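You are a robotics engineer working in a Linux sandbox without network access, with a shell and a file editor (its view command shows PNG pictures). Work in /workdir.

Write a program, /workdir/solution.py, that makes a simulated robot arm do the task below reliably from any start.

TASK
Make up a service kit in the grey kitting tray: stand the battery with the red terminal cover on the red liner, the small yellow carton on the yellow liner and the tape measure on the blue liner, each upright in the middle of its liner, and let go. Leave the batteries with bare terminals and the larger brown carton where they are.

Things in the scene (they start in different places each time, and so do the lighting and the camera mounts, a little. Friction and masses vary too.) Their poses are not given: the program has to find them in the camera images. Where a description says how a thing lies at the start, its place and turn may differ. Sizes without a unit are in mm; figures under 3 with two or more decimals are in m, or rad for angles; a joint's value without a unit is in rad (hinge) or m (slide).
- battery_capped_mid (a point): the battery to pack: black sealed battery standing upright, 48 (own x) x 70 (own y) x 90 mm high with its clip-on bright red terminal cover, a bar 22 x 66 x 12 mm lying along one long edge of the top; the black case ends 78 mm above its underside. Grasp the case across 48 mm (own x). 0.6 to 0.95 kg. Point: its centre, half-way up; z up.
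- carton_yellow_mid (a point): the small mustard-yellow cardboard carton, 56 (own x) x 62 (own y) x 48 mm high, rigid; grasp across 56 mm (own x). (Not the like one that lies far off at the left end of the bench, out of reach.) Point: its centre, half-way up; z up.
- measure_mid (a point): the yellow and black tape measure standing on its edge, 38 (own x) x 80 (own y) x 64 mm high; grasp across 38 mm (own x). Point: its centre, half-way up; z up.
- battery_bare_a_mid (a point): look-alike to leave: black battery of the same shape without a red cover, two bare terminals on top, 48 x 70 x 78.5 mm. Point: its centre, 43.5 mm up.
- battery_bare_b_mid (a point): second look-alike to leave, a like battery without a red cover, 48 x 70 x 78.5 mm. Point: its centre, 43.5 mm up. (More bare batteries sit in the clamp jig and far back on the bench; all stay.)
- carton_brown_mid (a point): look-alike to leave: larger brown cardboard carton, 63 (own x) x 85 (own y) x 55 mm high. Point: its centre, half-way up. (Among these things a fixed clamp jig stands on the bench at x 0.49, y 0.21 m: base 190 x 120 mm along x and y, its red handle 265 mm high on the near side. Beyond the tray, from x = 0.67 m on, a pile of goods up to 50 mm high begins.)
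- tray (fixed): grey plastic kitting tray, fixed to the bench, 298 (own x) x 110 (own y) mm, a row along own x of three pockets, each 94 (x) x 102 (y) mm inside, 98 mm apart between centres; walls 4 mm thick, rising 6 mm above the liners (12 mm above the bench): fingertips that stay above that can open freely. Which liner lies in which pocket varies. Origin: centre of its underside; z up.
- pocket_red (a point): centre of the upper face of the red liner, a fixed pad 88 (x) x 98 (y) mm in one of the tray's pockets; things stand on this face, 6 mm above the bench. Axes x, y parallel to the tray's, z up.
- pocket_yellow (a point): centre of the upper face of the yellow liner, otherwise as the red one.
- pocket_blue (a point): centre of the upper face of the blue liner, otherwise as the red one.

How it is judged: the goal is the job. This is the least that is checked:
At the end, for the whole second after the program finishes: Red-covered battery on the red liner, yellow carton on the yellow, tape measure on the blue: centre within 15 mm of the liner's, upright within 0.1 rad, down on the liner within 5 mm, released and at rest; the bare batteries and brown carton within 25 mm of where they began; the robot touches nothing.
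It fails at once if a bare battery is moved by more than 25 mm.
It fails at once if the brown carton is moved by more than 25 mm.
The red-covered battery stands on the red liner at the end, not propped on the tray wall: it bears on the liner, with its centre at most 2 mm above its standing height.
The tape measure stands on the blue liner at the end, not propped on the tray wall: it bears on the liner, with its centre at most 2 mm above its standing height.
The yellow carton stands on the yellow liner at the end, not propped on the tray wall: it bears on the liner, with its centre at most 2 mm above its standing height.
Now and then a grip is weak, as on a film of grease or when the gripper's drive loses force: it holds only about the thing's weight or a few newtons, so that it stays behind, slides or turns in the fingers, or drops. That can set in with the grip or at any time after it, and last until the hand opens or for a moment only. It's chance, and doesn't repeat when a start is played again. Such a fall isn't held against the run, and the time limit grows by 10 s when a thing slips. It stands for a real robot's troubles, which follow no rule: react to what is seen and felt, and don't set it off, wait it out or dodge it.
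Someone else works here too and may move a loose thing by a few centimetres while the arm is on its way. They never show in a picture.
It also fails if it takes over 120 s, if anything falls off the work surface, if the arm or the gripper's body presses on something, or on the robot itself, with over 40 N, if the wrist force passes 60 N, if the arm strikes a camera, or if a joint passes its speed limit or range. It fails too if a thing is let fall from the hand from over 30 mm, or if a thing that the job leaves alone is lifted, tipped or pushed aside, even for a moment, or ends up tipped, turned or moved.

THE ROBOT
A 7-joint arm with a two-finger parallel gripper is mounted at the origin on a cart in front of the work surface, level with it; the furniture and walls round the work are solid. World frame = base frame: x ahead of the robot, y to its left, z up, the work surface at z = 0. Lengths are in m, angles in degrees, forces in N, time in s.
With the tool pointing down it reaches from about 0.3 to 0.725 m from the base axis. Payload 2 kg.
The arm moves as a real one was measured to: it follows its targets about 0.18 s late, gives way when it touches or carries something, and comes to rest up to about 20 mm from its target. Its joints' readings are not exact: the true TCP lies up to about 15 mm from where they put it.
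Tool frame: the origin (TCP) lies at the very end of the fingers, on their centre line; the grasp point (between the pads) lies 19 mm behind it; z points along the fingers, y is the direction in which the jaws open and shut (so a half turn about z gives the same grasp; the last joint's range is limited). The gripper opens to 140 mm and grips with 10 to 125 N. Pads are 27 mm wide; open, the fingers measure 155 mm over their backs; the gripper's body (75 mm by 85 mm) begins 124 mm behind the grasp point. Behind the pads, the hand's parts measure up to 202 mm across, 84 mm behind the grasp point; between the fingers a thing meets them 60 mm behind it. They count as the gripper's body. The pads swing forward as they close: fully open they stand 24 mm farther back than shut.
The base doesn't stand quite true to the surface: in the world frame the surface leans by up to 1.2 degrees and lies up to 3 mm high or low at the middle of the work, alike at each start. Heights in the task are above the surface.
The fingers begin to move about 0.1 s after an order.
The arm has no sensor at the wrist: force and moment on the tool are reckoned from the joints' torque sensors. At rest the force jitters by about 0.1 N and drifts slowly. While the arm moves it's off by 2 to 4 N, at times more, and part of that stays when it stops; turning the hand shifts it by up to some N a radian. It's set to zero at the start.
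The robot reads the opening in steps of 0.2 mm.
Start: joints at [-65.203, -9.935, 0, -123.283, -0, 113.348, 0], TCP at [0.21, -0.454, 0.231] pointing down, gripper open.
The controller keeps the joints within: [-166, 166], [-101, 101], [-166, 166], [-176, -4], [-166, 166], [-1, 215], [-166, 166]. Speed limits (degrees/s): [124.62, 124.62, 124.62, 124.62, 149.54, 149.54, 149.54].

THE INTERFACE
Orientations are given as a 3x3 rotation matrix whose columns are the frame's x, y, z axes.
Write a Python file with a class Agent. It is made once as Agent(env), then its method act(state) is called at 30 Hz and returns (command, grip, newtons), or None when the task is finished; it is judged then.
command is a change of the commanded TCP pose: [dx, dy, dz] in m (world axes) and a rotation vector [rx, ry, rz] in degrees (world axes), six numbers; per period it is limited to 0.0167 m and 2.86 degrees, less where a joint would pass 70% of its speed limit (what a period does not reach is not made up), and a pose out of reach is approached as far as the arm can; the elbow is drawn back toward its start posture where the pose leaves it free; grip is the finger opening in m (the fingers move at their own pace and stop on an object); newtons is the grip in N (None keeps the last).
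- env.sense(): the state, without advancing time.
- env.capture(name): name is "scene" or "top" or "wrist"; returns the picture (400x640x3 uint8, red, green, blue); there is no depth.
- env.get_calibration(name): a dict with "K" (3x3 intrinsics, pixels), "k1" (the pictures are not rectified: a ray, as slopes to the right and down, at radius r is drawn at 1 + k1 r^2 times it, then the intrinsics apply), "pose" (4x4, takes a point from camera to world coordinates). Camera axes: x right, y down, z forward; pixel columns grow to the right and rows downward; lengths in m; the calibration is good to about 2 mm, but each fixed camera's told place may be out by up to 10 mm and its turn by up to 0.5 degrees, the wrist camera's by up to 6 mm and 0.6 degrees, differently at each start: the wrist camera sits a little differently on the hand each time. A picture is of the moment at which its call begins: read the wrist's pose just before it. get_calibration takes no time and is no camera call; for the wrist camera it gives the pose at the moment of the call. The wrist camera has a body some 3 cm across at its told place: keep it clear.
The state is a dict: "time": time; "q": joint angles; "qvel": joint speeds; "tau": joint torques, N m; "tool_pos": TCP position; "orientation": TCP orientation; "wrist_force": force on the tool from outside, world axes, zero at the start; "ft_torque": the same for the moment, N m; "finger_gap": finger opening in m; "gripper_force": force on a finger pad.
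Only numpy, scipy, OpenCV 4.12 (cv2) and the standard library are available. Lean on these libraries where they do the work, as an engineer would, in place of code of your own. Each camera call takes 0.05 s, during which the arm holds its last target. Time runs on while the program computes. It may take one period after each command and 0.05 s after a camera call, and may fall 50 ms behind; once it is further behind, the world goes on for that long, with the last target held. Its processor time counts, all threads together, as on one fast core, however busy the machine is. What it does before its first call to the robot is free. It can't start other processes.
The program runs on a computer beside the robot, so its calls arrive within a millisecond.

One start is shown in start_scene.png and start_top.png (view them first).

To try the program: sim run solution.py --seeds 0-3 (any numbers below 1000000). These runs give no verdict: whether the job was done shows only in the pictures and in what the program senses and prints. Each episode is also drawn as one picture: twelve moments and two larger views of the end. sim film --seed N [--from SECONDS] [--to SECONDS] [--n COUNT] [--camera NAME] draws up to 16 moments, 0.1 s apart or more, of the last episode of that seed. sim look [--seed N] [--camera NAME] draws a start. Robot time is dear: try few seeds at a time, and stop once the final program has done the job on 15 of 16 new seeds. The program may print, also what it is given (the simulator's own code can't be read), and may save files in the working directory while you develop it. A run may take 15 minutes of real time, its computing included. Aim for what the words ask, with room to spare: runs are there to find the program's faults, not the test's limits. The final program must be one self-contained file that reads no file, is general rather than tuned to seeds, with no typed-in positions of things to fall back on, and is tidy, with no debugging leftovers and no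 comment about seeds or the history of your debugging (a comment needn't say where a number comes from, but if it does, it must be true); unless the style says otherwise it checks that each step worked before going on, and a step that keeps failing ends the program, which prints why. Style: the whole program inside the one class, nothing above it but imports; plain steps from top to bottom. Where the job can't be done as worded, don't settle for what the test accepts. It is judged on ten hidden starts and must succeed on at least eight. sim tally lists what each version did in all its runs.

View /workdir/start_scene.png

View /workdir/start_top.png

```bash
cd /workdir; ls -la; sim --help; sim run --help; sim look --help; sim film --help; nproc; python3 -c "import cv2,scipy,numpy;print(cv2.__version__,scipy.__version__,numpy.__version__)"
```

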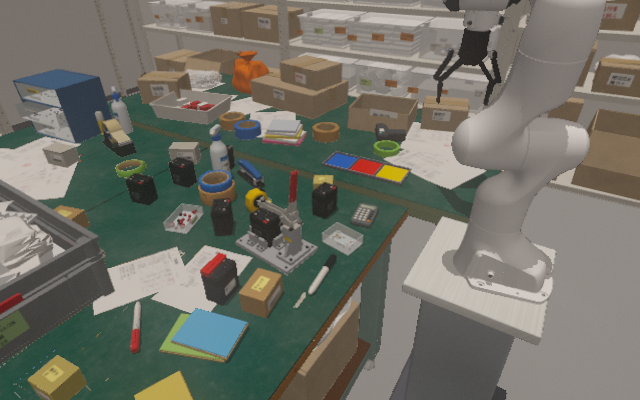

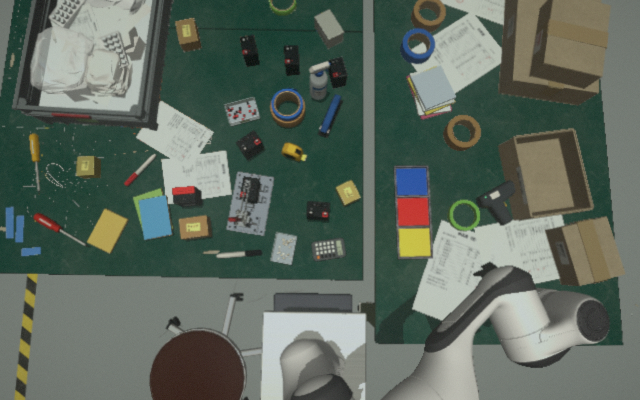

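```text
total 764
drwxr-xr-x  3 agent agent   4096 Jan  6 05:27 .
drwxr-xr-x 23 root  root    4096 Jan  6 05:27 ..
drwxr-xr-x  2 agent agent   4096 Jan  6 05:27 pics
-rw-r--r--  1 agent agent 374586 Jan  1  1970 start_scene.png
-rw-r--r--  1 agent agent 391432 Jan  1  1970 start_top.png
usage: sim [-h] {run,look,film,tally} ...

positional arguments:
  {run,look,film,tally}

options:
  -h, --help            show this help message and exit
usage: sim run [-h] [--seeds SEEDS] [--film] program

positional arguments:
  program

options:
  -h, --help     show this help message and exit
  --seeds SEEDS
  --film
usage: sim look [-h] [--seed SEED] [--camera CAMERA]

options:
  -h, --help       show this help message and exit
  --seed SEED
  --camera CAMERA
usage: sim film [-h] [--seed SEED] [--from START] [--to STOP] [--n N]
                [--camera CAMERA]

options:
  -h, --help       show this help message and exit
  --seed SEED
  --from START
  --to STOP
  --n N
  --camera CAMERA
4
4.12.0 1.16.1 2.3.5
```

```bash
cd /workdir; mkdir -p d; cat > probe.py <<'E'
import numpy as np, cv2, pickle, glob
class Agent:
    def __init__(s, env):
        s.env=env
        n=len(glob.glob('/workdir/d/s*.pkl'))
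        D={'state':env.sense()}
        for c in ['scene','top','wrist']:
            D[c+'_cal']=env.get_calibration(c); D[c]=env.capture(c)
        pickle.dump(D,open('/workdir/d/s%03d.pkl'%n,'wb'))
        if n==0:
            np.set_printoptions(precision=4,suppress=True)
            print({k:v for k,v in D.items() if k not in ('scene','top','wrist')})
    def act(s,st): return None
E
sim run probe.py --seeds 0-7; ls d pics
```

```text
seed 0: ran (1.45 s)
  peaks (forces smoothed over 0.04 s; joint_speed as a share of its limit): {'wrist_N': 0.07, 'joint_speed': 0.0}
  printed:
    {'state': {'time': 0.0, 'q': array([ -65.2028,   -9.9665,    0.0004, -123.5641,    0.    ,  113.3467,
              0.0004]), 'qvel': array([-0.2165, -0.1201, -0.1783, -0.0052,  0.0792,  0.2931,  0.0598]), 'tau': array([ -0.1074, -25.8444,  -0.2539,  24.5211,   0.6608,   2.7251,
             0.1007]), 'tool_pos': array([ 0.2088, -0.452 ,  0.2291]), 'orientation': array([[ 0.4194, -0.9078, -0.0018],
           [-0.9078, -0.4194,  0.004 ],
           [-0.0044,  0.    , -1.    ]]), 'wrist_force': array([0., 0., 0.]), 'ft_torque': array([-0.0014, -0.0009, -0.0021]), 'gripper_force': 0.0, 'finger_gap': 0.139932}, 'scene_cal': {'K': array([[399.5387,   0.    , 317.0829],
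           [  0.    , 399.5387, 195.838 ],
           [  0.    ,   0.    ,   1.    ]]), 'k1': 0.031237274195881928, 'pose': array([[-0.8642, -0.2582,  0.4319, -0.0348],
           [-0.5026,  0.4863, -0.7148,  0.818 ],
           [-0.0255, -0.8348, -0.55  ,  0.6883],
           [ 0.    ,  0.    ,  0.    ,  1.    ]])}, 'top_cal': {'K': array([[436.4789,   0.    , 316.9967],
           [  0.    , 436.4789, 198.2943],
           [  0.    ,   0.    ,   1.    ]]), 'k1': -0.025913467972246102, 'pose': array([[-0.0002, -0.989 ,  0.1476,  0.3099],
           [-1.    ,  0.0016,  0.0094,  0.0093],
           [-0.0095, -0.1476, -0.989 ,  1.3581],
           [ 0.    ,  0.    ,  0.    ,  1.    ]])}, 'wrist_cal': {'K': array([[417.1947,   0.    , 325.1002],
           [  0.    , 417.1947, 198.997 ],
           [  0.    ,   0.    ,   1.    ]]), 'k1': -0.058104085429387727, 'pose': array([[ 0.9081,  0.4083,  0.0933,  0.1695],
           [ 0.4188, -0.8855, -0.2014, -0.3894],
           [ 0.0004,  0.2219, -0.9751,  0.453 ],
           [ 0.    ,  0.    ,  0.    ,  1.    ]])}}
seed 1: ran (1.45 s)
  peaks (forces smoothed over 0.04 s; joint_speed as a share of its limit): {'wrist_N': 0.07, 'joint_speed': 0.0}
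  printed:
    {'state': {'time': 0.0, 'q': array([ -65.2026,   -9.9662,    0.    , -123.5643,    0.0001,  113.3473,
             -0.0001]), 'qvel': array([-0.186 , -0.0425,  0.2201,  0.1754,  0.1054,  0.1345,  0.1196]), 'tau': array([ -0.1052, -25.8283,  -0.2462,  24.5403,   0.6751,   2.7313,
             0.1004]), 'tool_pos': array([ 0.2088, -0.452 ,  0.2291]), 'orientation': array([[ 0.4194, -0.9078, -0.0018],
           [-0.9078, -0.4194,  0.004 ],
           [-0.0044, -0.    , -1.    ]]), 'wrist_force': array([0., 0., 0.]), 'ft_torque': array([ 0.002 , -0.0047,  0.0014]), 'gripper_force': 0.0, 'finger_gap': 0.139932}, 'scene_cal': {'K': array([[399.5387,   0.    , 317.0829],
           [  0.    , 399.5387, 195.838 ],
           [  0.    ,   0.    ,   1.    ]]), 'k1': 0.031237274195881928, 'pose': array([[-0.8406, -0.2913,  0.4567, -0.0169],
           [-0.5416,  0.4682, -0.6981,  0.8376],
           [-0.0105, -0.8342, -0.5514,  0.6873],
           [ 0.    ,  0.    ,  0.    ,  1.    ]])}, 'top_cal': {'K': array([[436.4789,   0.    , 316.9967],
           [  0.    , 436.4789, 198.2943],
           [  0.    ,   0.    ,   1.    ]]), 'k1': -0.025913467972246102, 'pose': array([[-0.019 , -0.9921,  0.1236,  0.3048],
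           [-0.9998,  0.0201,  0.0073,  0.0002],
           [-0.0097, -0.1235, -0.9923,  1.3503],
           [ 0.    ,  0.    ,  0.    ,  1.    ]])}, 'wrist_cal': {'K': array([[417.1947,   0.    , 325.1002],
           [  0.    , 417.1947, 198.997 ],
           [  0.    ,   0.    ,   1.    ]]), 'k1': -0.058104085429387727, 'pose': array([[ 0.9081,  0.4083,  0.0933,  0.1695],
           [ 0.4188, -0.8855, -0.2014, -0.3894],
           [ 0.0004,  0.2219, -0.9751,  0.453 ],
           [ 0.    ,  0.    ,  0.    ,  1.    ]])}}
seed 2: ran (1.45 s)
  peaks (forces smoothed over 0.04 s; joint_speed as a share of its limit): {'wrist_N': 0.07, 'joint_speed': 0.0}
  printed:
    {'state': {'time': 0.0, 'q': array([ -65.2023,   -9.9662,    0.0002, -123.5641,   -0.0002,  113.3475,
              0.0001]), 'qvel': array([ 0.1225,  0.0408,  0.1198, -0.1575,  0.0796,  0.028 ,  0.0551]), 'tau': array([ -0.1077, -25.8431,  -0.2703,  24.521 ,   0.6652,   2.7262,
             0.0832]), 'tool_pos': array([ 0.2088, -0.452 ,  0.2291]), 'orientation': array([[ 0.4194, -0.9078, -0.0018],
           [-0.9078, -0.4194,  0.004 ],
           [-0.0044,  0.    , -1.    ]]), 'wrist_force': array([0., 0., 0.]), 'ft_torque': array([ 0.0005,  0.0027, -0.0015]), 'gripper_force': 0.0, 'finger_gap': 0.139932}, 'scene_cal': {'K': array([[399.5387,   0.    , 317.0829],
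           [  0.    , 399.5387, 195.838 ],
           [  0.    ,   0.    ,   1.    ]]), 'k1': 0.031237274195881928, 'pose': array([[-0.8462, -0.293 ,  0.4451, -0.0407],
           [-0.5329,  0.4719, -0.7024,  0.8209],
           [-0.0042, -0.8315, -0.5554,  0.6929],
           [ 0.    ,  0.    ,  0.    ,  1.    ]])}, 'top_cal': {'K': array([[436.4789,   0.    , 316.9967],
           [  0.    , 436.4789, 198.2943],
           [  0.    ,   0.    ,   1.    ]]), 'k1': -0.025913467972246102, 'pose': array([[-0.0298, -0.9889,  0.1456,  0.2946],
           [-0.9994,  0.0323,  0.0149, -0.0096],
           [-0.0195, -0.145 , -0.9892,  1.3836],
           [ 0.    ,  0.    ,  0.    ,  1.    ]])}, 'wrist_cal': {'K': array([[417.1947,   0.    , 325.1002],
           [  0.    , 417.1947, 198.997 ],
           [  0.    ,   0.    ,   1.    ]]), 'k1': -0.058104085429387727, 'pose': array([[ 0.9081,  0.4083,  0.0933,  0.1695],
           [ 0.4188, -0.8855, -0.2014, -0.3894],
           [ 0.0004,  0.2219, -0.9751,  0.453 ],
           [ 0.    ,  0.    ,  0.    ,  1.    ]])}}
seed 3: ran (1.45 s)
  peaks (forces smoothed over 0.04 s; joint_speed as a share of its limit): {'wrist_N': 0.07, 'joint_speed': 0.0}
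  printed:
    {'state': {'time': 0.0, 'q': array([ -65.2025,   -9.9663,   -0.    , -123.5641,    0.0004,  113.3472,
              0.0001]), 'qvel': array([ 0.0135,  0.082 , -0.0465, -0.1088, -0.0216, -0.151 ,  0.0279]), 'tau': array([ -0.0913, -25.8362,  -0.2619,  24.5062,   0.6648,   2.7356,
             0.1038]), 'tool_pos': array([ 0.2088, -0.452 ,  0.2291]), 'orientation': array([[ 0.4194, -0.9078, -0.0018],
           [-0.9078, -0.4194,  0.004 ],
           [-0.0044, -0.    , -1.    ]]), 'wrist_force': array([0., 0., 0.]), 'ft_torque': array([-0.0014, -0.0019, -0.0029]), 'gripper_force': 0.0, 'finger_gap': 0.139932}, 'scene_cal': {'K': array([[399.5387,   0.    , 317.0829],
           [  0.    , 399.5387, 195.838 ],
           [  0.    ,   0.    ,   1.    ]]), 'k1': 0.031237274195881928, 'pose': array([[-0.8378, -0.3092,  0.4501, -0.0299],
           [-0.5459,  0.4522, -0.7054,  0.8334],
           [ 0.0145, -0.8366, -0.5476,  0.6976],
           [ 0.    ,  0.    ,  0.    ,  1.    ]])}, 'top_cal': {'K': array([[436.4789,   0.    , 316.9967],
           [  0.    , 436.4789, 198.2943],
           [  0.    ,   0.    ,   1.    ]]), 'k1': -0.025913467972246102, 'pose': array([[-0.0123, -0.9913,  0.1308,  0.3094],
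           [-0.9998,  0.0139,  0.0117, -0.0097],
           [-0.0134, -0.1306, -0.9913,  1.3776],
           [ 0.    ,  0.    ,  0.    ,  1.    ]])}, 'wrist_cal': {'K': array([[417.1947,   0.    , 325.1002],
           [  0.    , 417.1947, 198.997 ],
           [  0.    ,   0.    ,   1.    ]]), 'k1': -0.058104085429387727, 'pose': array([[ 0.9081,  0.4083,  0.0933,  0.1695],
           [ 0.4188, -0.8855, -0.2014, -0.3894],
           [ 0.0004,  0.2219, -0.9751,  0.453 ],
           [ 0.    ,  0.    ,  0.    ,  1.    ]])}}
seed 4: ran (1.45 s)
  peaks (forces smoothed over 0.04 s; joint_speed as a share of its limit): {'wrist_N': 0.07, 'joint_speed': 0.0}
seed 5: ran (1.45 s)
  peaks (forces smoothed over 0.04 s; joint_speed as a share of its limit): {'wrist_N': 0.07, 'joint_speed': 0.0}
seed 6: ran (1.45 s)
  peaks (forces smoothed over 0.04 s; joint_speed as a share of its limit): {'wrist_N': 0.07, 'joint_speed': 0.0}
seed 7: ran (1.45 s)
  peaks (forces smoothed over 0.04 s; joint_speed as a share of its limit): {'wrist_N': 0.07, 'joint_speed': 0.0}
8 run
d:
s000.pkl
s001.pkl

pics:
```

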